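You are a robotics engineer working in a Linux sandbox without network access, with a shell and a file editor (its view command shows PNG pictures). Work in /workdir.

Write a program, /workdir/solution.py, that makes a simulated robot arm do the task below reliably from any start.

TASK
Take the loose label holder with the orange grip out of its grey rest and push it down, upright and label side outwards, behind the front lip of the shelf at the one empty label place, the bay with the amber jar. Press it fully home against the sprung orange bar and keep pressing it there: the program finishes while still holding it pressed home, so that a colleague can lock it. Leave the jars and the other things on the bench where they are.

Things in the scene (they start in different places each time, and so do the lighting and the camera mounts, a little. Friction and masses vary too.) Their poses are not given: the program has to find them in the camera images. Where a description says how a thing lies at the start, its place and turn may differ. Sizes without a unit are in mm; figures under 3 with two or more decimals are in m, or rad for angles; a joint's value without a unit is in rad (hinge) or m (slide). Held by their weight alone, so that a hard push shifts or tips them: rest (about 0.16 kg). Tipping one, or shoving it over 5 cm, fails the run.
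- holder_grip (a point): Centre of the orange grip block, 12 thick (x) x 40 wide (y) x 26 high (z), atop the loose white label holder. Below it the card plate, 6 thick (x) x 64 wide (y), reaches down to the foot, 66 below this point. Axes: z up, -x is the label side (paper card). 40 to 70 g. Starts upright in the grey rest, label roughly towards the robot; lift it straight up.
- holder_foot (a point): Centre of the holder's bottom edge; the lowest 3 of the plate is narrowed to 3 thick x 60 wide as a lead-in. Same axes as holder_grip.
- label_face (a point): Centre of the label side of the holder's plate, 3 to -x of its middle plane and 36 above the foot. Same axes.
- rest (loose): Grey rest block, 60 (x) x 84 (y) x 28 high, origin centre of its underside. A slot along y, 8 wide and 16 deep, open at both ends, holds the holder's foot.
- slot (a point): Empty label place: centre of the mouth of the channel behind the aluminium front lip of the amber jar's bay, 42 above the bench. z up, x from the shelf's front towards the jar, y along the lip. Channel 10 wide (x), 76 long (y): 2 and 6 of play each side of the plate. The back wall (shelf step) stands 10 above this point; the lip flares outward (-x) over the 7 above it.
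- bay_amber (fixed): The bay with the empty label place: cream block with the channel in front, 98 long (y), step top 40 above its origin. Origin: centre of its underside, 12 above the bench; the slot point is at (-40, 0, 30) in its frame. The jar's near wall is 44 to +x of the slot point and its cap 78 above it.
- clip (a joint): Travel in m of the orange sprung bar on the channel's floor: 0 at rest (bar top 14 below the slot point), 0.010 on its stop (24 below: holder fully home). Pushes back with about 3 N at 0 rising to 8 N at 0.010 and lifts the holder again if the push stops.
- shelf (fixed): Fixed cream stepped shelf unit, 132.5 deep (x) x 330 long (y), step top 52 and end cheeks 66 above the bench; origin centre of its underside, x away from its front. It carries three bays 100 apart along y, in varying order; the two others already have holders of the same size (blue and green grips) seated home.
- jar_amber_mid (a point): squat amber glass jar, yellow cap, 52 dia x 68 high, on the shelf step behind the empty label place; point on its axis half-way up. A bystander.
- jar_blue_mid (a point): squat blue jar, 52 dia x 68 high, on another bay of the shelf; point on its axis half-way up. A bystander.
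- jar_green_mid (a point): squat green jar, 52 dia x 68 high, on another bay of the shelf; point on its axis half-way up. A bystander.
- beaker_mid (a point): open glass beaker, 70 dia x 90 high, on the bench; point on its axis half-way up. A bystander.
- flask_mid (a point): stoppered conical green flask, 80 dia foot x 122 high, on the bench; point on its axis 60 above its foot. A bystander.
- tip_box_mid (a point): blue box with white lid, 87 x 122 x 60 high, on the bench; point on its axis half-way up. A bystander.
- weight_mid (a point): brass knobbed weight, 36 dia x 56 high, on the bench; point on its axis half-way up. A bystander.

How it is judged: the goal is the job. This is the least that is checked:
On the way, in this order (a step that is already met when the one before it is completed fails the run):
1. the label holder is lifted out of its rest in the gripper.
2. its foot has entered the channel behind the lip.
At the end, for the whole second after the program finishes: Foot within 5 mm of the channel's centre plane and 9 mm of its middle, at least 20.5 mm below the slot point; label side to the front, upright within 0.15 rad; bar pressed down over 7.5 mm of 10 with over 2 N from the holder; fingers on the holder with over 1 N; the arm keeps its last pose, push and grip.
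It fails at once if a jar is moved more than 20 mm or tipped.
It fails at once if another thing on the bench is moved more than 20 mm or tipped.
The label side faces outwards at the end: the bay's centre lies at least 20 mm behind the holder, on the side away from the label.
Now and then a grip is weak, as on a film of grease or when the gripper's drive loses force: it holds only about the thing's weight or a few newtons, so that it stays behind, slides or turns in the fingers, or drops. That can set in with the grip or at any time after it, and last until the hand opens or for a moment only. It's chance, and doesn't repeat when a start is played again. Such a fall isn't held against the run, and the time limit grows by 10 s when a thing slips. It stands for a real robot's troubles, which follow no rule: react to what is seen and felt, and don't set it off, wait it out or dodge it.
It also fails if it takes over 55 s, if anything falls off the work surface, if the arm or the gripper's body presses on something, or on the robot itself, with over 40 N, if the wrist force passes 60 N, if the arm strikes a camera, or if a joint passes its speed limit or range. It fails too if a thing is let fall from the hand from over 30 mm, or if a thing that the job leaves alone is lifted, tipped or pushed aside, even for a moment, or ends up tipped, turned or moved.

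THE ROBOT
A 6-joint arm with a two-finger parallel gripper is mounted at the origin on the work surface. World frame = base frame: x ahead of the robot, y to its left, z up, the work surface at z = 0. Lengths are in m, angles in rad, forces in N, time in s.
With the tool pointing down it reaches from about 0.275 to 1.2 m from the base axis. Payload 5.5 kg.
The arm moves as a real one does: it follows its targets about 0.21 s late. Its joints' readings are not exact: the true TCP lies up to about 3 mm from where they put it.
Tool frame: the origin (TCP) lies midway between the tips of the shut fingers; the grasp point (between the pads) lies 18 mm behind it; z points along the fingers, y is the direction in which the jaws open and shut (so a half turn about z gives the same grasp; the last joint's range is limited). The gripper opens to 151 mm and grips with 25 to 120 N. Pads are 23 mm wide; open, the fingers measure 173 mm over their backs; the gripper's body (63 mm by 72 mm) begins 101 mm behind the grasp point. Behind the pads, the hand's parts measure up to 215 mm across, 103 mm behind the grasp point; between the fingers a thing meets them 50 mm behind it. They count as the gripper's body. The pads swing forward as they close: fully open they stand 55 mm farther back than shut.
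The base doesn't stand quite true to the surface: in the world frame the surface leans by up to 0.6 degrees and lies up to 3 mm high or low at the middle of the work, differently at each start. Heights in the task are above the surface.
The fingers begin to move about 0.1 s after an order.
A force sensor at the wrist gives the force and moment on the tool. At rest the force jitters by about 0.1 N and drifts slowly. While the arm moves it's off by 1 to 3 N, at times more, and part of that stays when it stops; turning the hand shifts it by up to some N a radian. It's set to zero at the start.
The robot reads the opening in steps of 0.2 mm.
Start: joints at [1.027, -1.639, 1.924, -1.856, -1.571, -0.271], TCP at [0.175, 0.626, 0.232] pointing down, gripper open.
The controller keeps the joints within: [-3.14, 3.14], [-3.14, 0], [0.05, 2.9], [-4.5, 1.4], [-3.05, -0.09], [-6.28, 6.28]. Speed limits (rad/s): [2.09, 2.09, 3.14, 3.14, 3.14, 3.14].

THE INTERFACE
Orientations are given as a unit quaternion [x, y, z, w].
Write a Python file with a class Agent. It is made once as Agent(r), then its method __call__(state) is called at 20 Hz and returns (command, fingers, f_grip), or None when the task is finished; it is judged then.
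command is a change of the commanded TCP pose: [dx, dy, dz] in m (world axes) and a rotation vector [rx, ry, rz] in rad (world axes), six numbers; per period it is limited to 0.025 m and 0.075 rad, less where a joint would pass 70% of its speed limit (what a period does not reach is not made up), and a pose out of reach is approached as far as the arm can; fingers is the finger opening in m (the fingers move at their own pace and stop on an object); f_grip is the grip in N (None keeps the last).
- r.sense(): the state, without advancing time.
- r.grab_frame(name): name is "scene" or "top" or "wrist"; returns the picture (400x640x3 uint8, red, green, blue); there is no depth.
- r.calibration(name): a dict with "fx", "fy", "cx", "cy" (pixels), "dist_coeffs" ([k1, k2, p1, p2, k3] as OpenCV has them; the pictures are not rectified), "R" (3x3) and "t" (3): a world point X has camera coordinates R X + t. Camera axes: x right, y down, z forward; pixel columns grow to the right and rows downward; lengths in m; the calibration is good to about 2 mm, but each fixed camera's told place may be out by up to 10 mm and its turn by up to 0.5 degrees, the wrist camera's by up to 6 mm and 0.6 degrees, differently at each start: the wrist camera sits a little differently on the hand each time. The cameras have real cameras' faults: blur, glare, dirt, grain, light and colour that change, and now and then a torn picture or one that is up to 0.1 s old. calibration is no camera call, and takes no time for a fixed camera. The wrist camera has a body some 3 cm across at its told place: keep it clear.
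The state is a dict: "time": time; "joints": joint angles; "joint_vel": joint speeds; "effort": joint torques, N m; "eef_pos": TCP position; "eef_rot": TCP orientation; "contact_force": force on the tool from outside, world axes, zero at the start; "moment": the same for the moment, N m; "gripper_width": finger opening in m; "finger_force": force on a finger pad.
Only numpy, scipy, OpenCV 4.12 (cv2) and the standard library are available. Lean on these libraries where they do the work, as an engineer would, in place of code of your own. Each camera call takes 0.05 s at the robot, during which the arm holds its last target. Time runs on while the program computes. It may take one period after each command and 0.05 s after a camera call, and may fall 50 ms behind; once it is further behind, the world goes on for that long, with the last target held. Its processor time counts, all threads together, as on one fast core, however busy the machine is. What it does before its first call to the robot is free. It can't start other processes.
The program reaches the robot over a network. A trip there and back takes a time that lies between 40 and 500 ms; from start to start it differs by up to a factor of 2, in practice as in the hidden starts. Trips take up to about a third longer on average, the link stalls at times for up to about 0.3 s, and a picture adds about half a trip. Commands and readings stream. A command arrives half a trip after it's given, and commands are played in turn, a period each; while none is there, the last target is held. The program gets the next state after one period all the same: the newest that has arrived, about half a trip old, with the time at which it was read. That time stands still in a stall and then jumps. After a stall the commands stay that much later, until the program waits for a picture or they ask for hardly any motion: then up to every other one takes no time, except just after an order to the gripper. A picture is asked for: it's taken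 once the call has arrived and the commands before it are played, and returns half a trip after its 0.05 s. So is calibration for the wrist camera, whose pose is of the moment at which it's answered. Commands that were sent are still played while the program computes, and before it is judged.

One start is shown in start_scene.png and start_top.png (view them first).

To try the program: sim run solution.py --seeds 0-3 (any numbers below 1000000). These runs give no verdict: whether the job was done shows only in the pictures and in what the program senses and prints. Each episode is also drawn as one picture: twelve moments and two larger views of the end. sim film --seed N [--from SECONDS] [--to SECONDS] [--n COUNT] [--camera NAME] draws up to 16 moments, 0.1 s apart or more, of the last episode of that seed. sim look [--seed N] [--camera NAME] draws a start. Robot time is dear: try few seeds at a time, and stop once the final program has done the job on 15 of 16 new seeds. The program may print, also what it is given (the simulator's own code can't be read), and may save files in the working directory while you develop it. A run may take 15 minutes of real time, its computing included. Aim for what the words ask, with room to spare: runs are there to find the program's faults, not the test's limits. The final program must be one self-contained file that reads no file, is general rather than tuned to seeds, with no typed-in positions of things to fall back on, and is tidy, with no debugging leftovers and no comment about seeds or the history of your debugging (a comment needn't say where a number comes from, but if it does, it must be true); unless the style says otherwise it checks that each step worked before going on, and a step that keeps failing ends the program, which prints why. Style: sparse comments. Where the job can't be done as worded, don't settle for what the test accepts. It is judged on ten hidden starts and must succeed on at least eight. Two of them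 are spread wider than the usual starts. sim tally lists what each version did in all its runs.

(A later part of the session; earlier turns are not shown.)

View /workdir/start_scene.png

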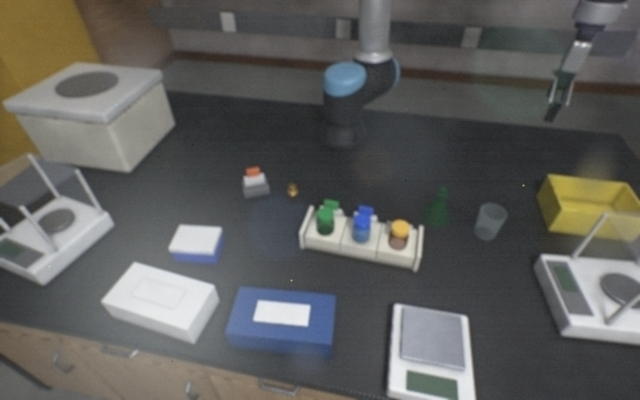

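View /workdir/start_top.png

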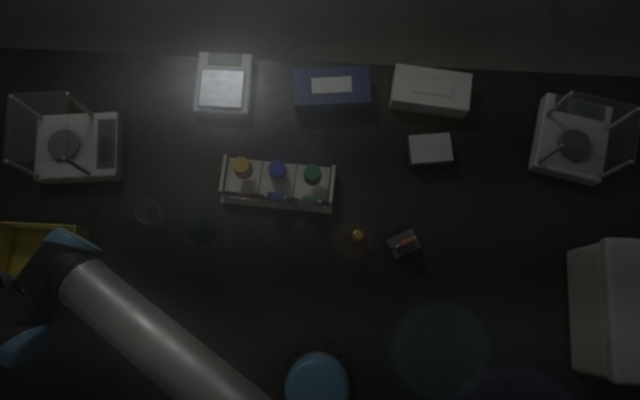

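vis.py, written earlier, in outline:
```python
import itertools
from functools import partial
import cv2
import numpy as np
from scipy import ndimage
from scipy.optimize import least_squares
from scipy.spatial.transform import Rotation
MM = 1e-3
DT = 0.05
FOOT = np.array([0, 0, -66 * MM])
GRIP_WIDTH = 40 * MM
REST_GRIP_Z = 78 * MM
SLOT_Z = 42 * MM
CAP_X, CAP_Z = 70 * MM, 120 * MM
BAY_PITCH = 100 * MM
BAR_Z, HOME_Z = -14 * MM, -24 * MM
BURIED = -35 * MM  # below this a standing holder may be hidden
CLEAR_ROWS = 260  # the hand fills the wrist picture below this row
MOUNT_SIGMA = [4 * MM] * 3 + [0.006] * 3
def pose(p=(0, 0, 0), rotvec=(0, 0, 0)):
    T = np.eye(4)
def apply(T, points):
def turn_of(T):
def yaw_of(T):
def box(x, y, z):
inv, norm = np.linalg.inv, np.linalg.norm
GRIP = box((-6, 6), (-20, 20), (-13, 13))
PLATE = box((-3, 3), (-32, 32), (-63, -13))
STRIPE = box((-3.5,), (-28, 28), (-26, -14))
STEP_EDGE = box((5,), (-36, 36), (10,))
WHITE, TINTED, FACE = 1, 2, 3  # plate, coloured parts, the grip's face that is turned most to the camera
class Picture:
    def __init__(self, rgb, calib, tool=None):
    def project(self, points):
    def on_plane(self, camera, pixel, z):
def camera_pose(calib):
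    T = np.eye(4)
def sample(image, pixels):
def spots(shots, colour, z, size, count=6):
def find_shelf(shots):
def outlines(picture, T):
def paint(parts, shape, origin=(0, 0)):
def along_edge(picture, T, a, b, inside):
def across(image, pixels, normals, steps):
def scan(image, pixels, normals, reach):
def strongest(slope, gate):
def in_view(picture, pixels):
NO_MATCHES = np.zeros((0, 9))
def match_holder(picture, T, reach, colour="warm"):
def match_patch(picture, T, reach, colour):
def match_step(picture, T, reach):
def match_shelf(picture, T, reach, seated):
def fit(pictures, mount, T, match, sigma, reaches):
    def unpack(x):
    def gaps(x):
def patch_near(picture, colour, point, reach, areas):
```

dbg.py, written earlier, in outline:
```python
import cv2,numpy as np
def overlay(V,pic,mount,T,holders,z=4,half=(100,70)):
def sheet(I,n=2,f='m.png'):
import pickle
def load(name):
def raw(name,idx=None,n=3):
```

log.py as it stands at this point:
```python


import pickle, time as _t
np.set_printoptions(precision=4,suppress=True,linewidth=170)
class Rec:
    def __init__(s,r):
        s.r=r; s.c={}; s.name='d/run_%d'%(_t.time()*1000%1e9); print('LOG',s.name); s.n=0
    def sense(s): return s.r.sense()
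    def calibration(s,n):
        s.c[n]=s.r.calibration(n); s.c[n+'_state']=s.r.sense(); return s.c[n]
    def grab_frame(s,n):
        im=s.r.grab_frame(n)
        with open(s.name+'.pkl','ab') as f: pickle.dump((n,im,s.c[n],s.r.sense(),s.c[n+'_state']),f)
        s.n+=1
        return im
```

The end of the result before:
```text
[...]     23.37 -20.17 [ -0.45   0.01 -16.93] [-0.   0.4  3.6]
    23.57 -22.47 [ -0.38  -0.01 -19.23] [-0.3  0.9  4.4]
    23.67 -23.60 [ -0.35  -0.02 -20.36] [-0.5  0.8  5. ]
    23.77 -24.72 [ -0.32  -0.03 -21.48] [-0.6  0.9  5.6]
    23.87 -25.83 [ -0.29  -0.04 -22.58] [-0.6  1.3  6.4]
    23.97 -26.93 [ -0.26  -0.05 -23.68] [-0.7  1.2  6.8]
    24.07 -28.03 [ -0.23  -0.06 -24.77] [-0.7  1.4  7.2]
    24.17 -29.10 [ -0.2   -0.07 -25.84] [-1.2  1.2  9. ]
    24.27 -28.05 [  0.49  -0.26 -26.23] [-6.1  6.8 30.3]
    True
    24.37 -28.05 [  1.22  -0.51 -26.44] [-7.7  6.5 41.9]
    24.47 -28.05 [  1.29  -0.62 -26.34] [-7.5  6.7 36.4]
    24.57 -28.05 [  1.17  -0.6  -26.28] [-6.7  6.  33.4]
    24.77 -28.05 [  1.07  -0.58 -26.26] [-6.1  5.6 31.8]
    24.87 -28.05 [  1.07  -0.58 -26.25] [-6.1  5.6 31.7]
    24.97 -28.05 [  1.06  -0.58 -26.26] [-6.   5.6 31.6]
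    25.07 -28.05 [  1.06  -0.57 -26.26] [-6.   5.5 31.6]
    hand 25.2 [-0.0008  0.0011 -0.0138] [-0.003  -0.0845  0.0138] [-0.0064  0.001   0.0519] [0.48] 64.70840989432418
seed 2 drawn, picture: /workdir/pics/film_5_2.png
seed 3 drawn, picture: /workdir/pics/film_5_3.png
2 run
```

```bash
cd /workdir; sed -i "s|s.name='d/run_%d'%(_t.time()\*1000%1e9)|s.name='d/run_%d_%d'%(_t.time()%1e6,abs(r.calibration('top')['t'][0])*1e6%1e4)|" log.py
cat > t3.py <<'E'
import vis as V
from vis import *
from dbg import *
np.set_printoptions(precision=4,suppress=True,linewidth=150)
L=load('d/run_188396125');print(len(L),[(l[0],round(l[3]['time'],1)) for l in L])
P,m0=pics(V,'d/run_188396125');S,seated=find_shelf(P[:2]);print(S[:3,3],yaw_of(S))
S1,m,q=fit(P[2:5],m0,S,partial(match_shelf,seated=seated),[.02,.02,.003,.007,.007,.1]+MOUNT_SIGMA,(50,6,4,2.5))
g=spots(P[:2],'orange',.078,.025)[0][1]
H=guess_holder(P[5],P[5].tool@m,g,[0])
H1,_,q=fit(P[5:7],m,H,match_holder,[.01,.01,.004,.02,.02,.2],(8,4,2.5));print(H1[:3,3],turn_of(H1),q)
O=[('warm',np.eye(4))];G=inv(P[8].tool)@H1
I=sum([overlay(V,P[i],m,H1,O,5,(80,48)) for i in (5,6,7,8)],[])
for i in (9,10,11,12):
    T,_,q=fit([P[i]],m,P[i].tool@G,match_holder,[.0007,.002,.006,.01,.1,.02],(8,4,2.5));I+=overlay(V,P[i],m,T,O,5,(80,48))
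sheet(I)
E
python3 t3.py
```

View /workdir/m.png

```text
26 [('top', 0.2), ('scene', 0.3), ('top', 0.1), ('scene', 0.3), ('wrist', 3.8), ('wrist', 3.9), ('wrist', 6.4), ('wrist', 6.4), ('wrist', 7.9), ('wrist', 7.9), ('wrist', 10.2), ('wrist', 10.1), ('wrist', 11.6), ('wrist', 11.4), ('wrist', 13.3), ('wrist', 13.1), ('wrist', 15.6), ('wrist', 15.3), ('wrist', 16.7), ('wrist', 16.3), ('wrist', 20.9), ('wrist', 19.5), ('wrist', 21.7), ('wrist', 20.3), ('wrist', 26.8), ('wrist', 25.2)]
[0.5365 0.1162 0.042 ] -0.20539538918976732
Traceback (most recent call last):
  File "/workdir/t3.py", line 7, in <module>
    S1,m,q=fit(P[2:5],m0,S,partial(match_shelf,seated=seated),[.02,.02,.003,.007,.007,.1]+MOUNT_SIGMA,(50,6,4,2.5))
           ~~~^^^^^^^^^^^^^^^^^^^^^^^^^^^^^^^^^^^^^^^^^^^^^^^^^^^^^^^^^^^^^^^^^^^^^^^^^^^^^^^^^^^^^^^^^^^^^^^^^^^^^
  File "/workdir/vis.py", line 255, in fit
    from_world = [inv(p.tool) for p in pictures]
                      ^^^^^^
AttributeError: 'tuple' object has no attribute 'tool'
```

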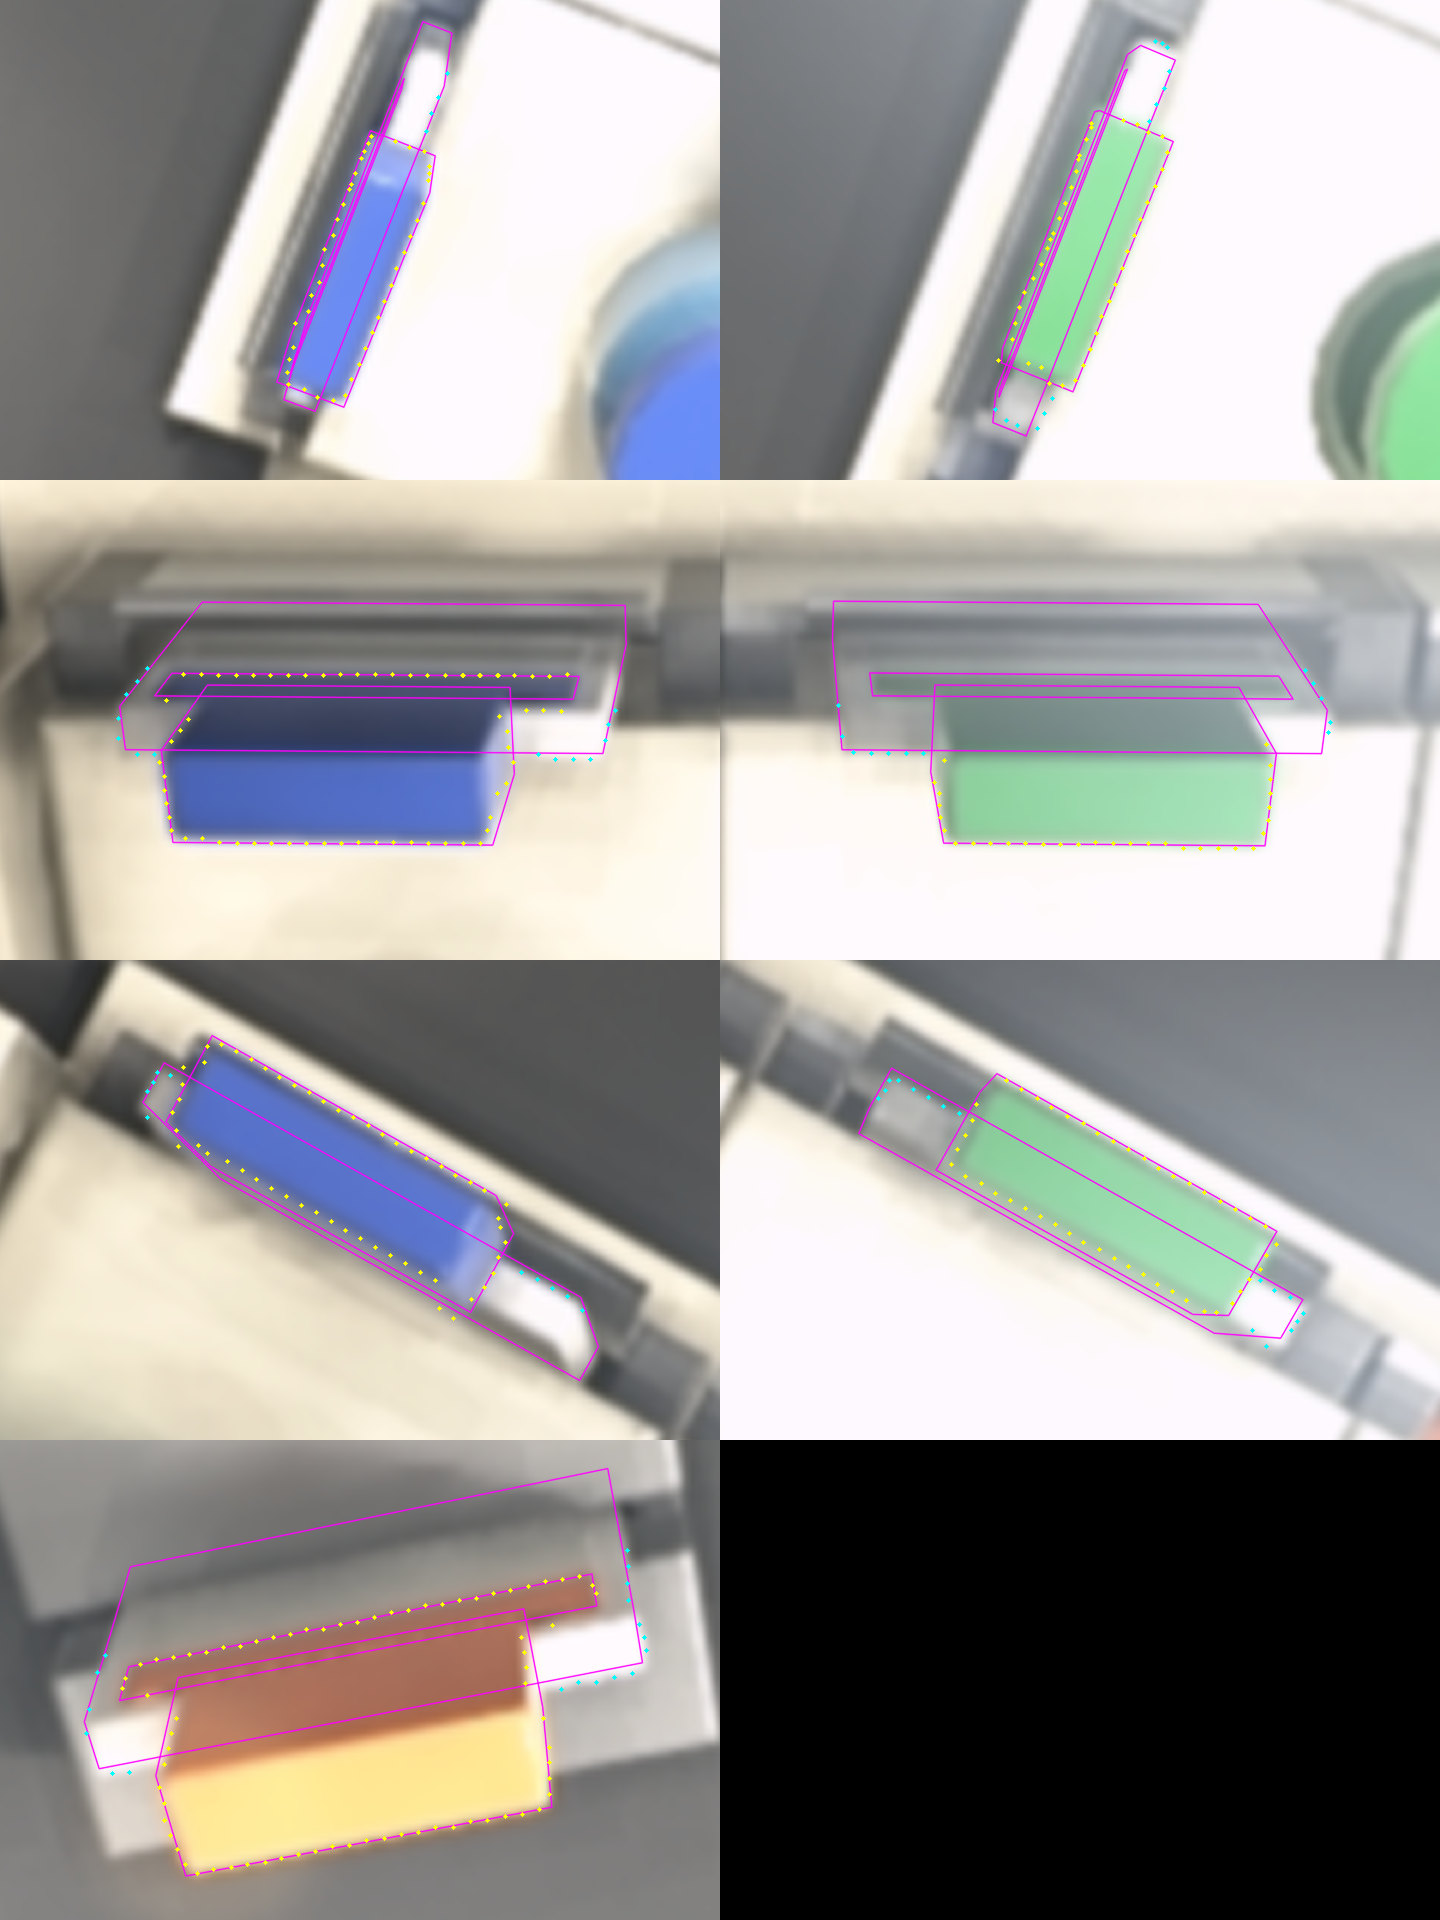

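```bash
cd /workdir; python3 - <<'E'
from dbg import *
L=load('d/run_188396125')
for n,l in(('a',L[:2]+L[4::2]),('b',L[2:4]+L[5::2])):
    with open(f'd/run_{n}.pkl','wb') as f:
        for e in l: pickle.dump(e,f)
E
rm d/run_188396125.pkl; sed -i 's/run_188396125/run_b/' t3.py; python3 t3.py
```

View /workdir/m.png

```text
13 [('top', 0.1), ('scene', 0.3), ('wrist', 3.9), ('wrist', 6.4), ('wrist', 7.9), ('wrist', 10.1), ('wrist', 11.4), ('wrist', 13.1), ('wrist', 15.3), ('wrist', 16.3), ('wrist', 19.5), ('wrist', 20.3), ('wrist', 25.2)]
[ 0.5514 -0.108   0.042 ] 0.05992815512120797
[ 0.4731 -0.3828  0.0735] [-0.002  -0.0035  0.1896] [0.9608 0.6019]
Traceback (most recent call last):
  File "/workdir/t3.py", line 12, in <module>
    I=sum([overlay(V,P[i],m,H1,O,5,(80,48)) for i in (5,6,7,8)],[])
           ~~~~~~~^^^^^^^^^^^^^^^^^^^^^^^^^
  File "/workdir/dbg.py", line 10, in overlay
    for e in V.find_edges(pic,M,c,2.5):
             ^^^^^^^^^^^^
AttributeError: module 'vis' has no attribute 'find_edges'
```

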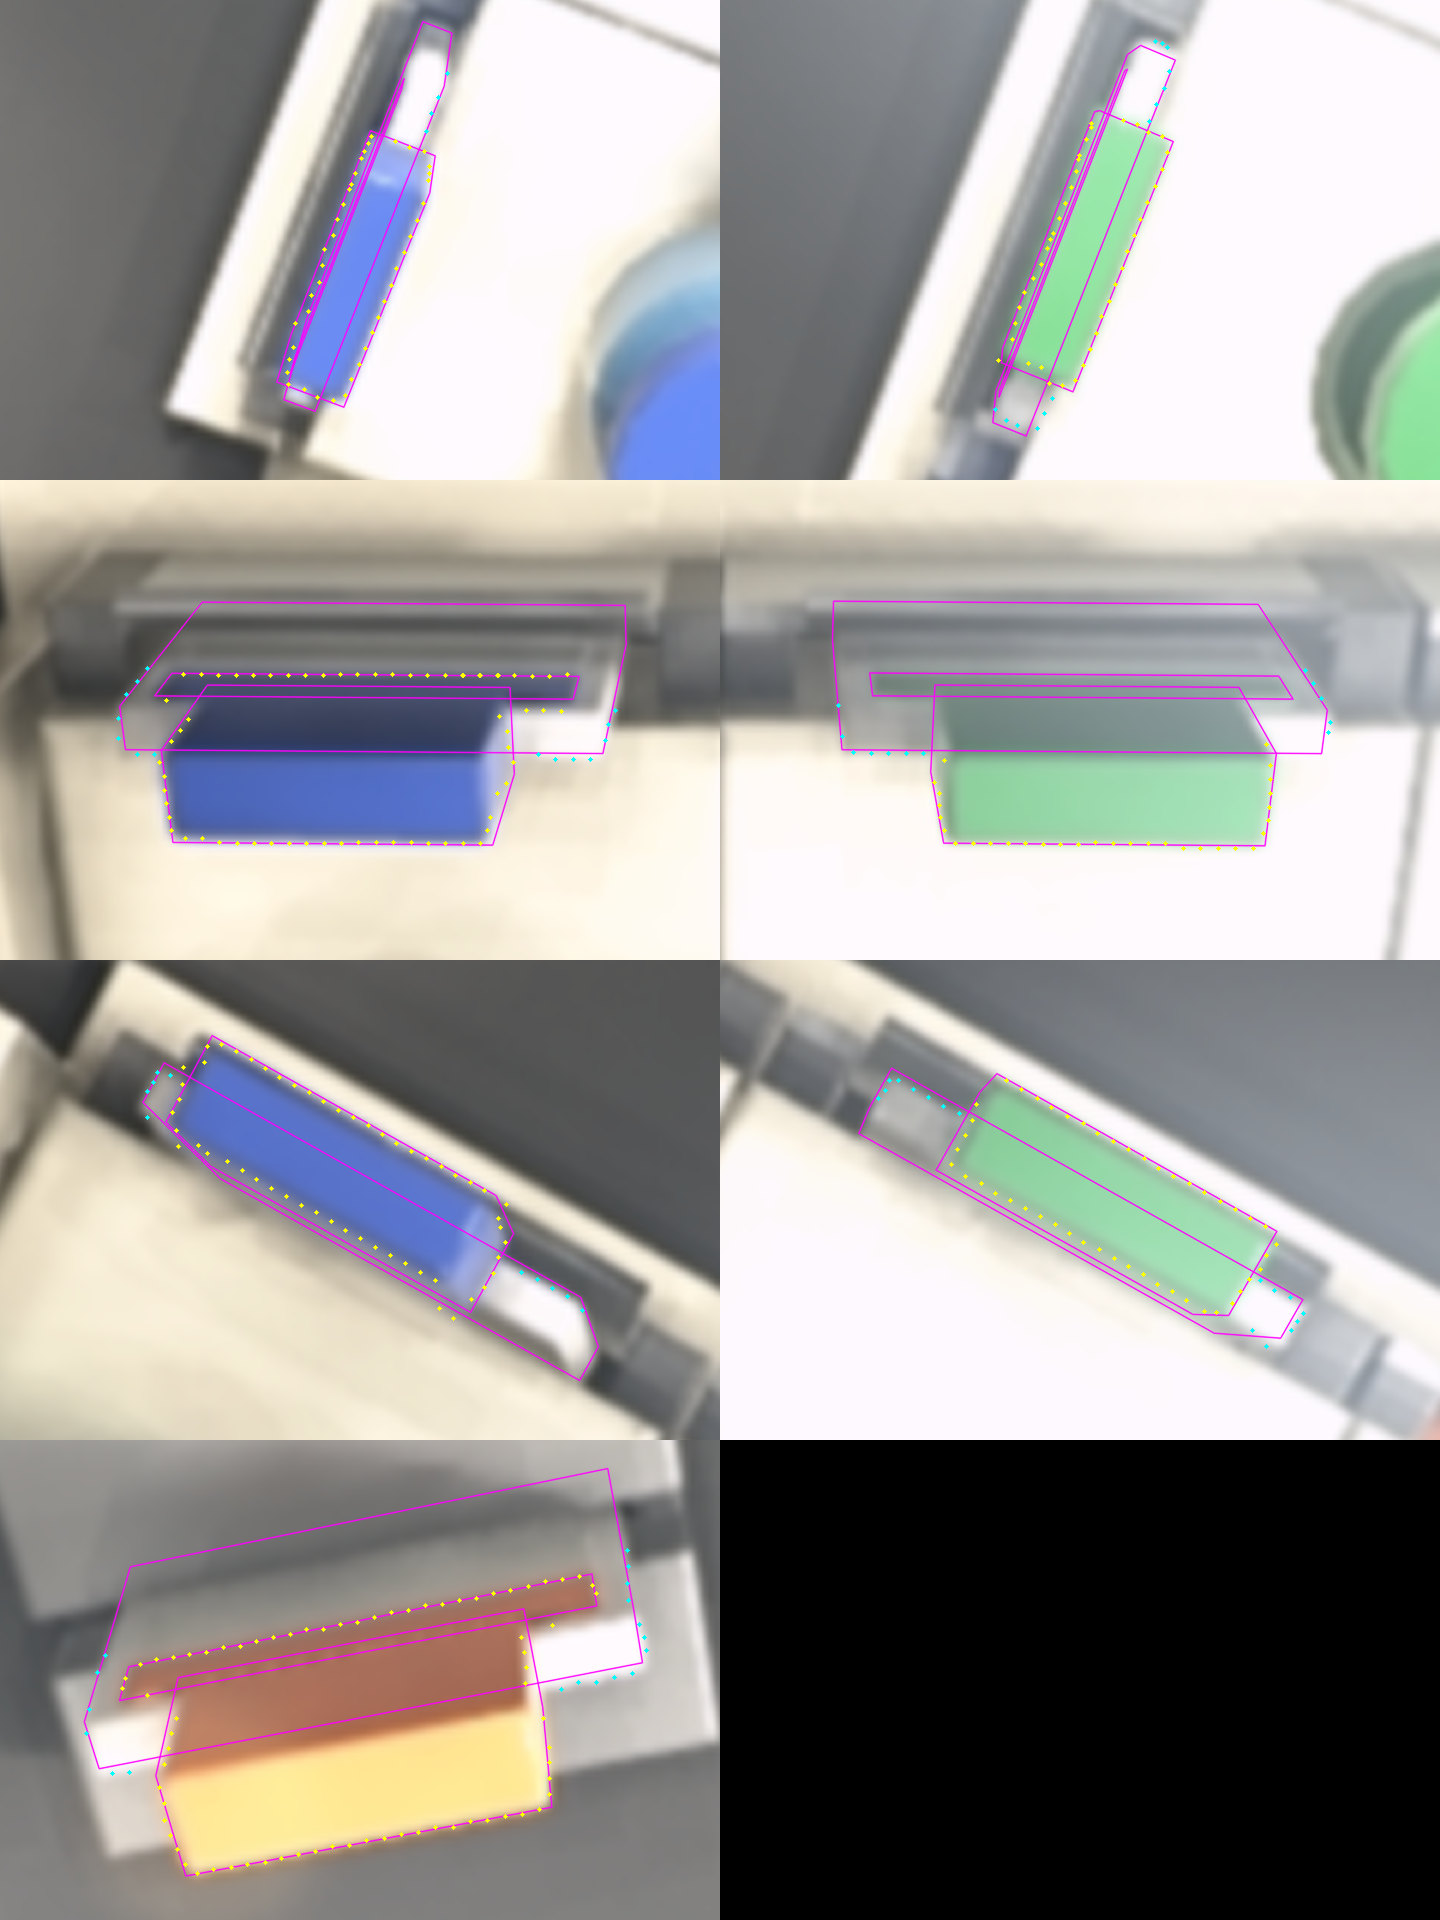

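```bash
cd /workdir; rm m.png; sed -i 's/V.find_edges(pic,M,c,2.5)/V.match_holder(pic,M,2.5,c)/' dbg.py; python3 t3.py
```

View /workdir/m.png

```text
13 [('top', 0.1), ('scene', 0.3), ('wrist', 3.9), ('wrist', 6.4), ('wrist', 7.9), ('wrist', 10.1), ('wrist', 11.4), ('wrist', 13.1), ('wrist', 15.3), ('wrist', 16.3), ('wrist', 19.5), ('wrist', 20.3), ('wrist', 25.2)]
[ 0.5514 -0.108   0.042 ] 0.05992815512120797
[ 0.4731 -0.3828  0.0735] [-0.002  -0.0035  0.1896] [0.9608 0.6019]
```

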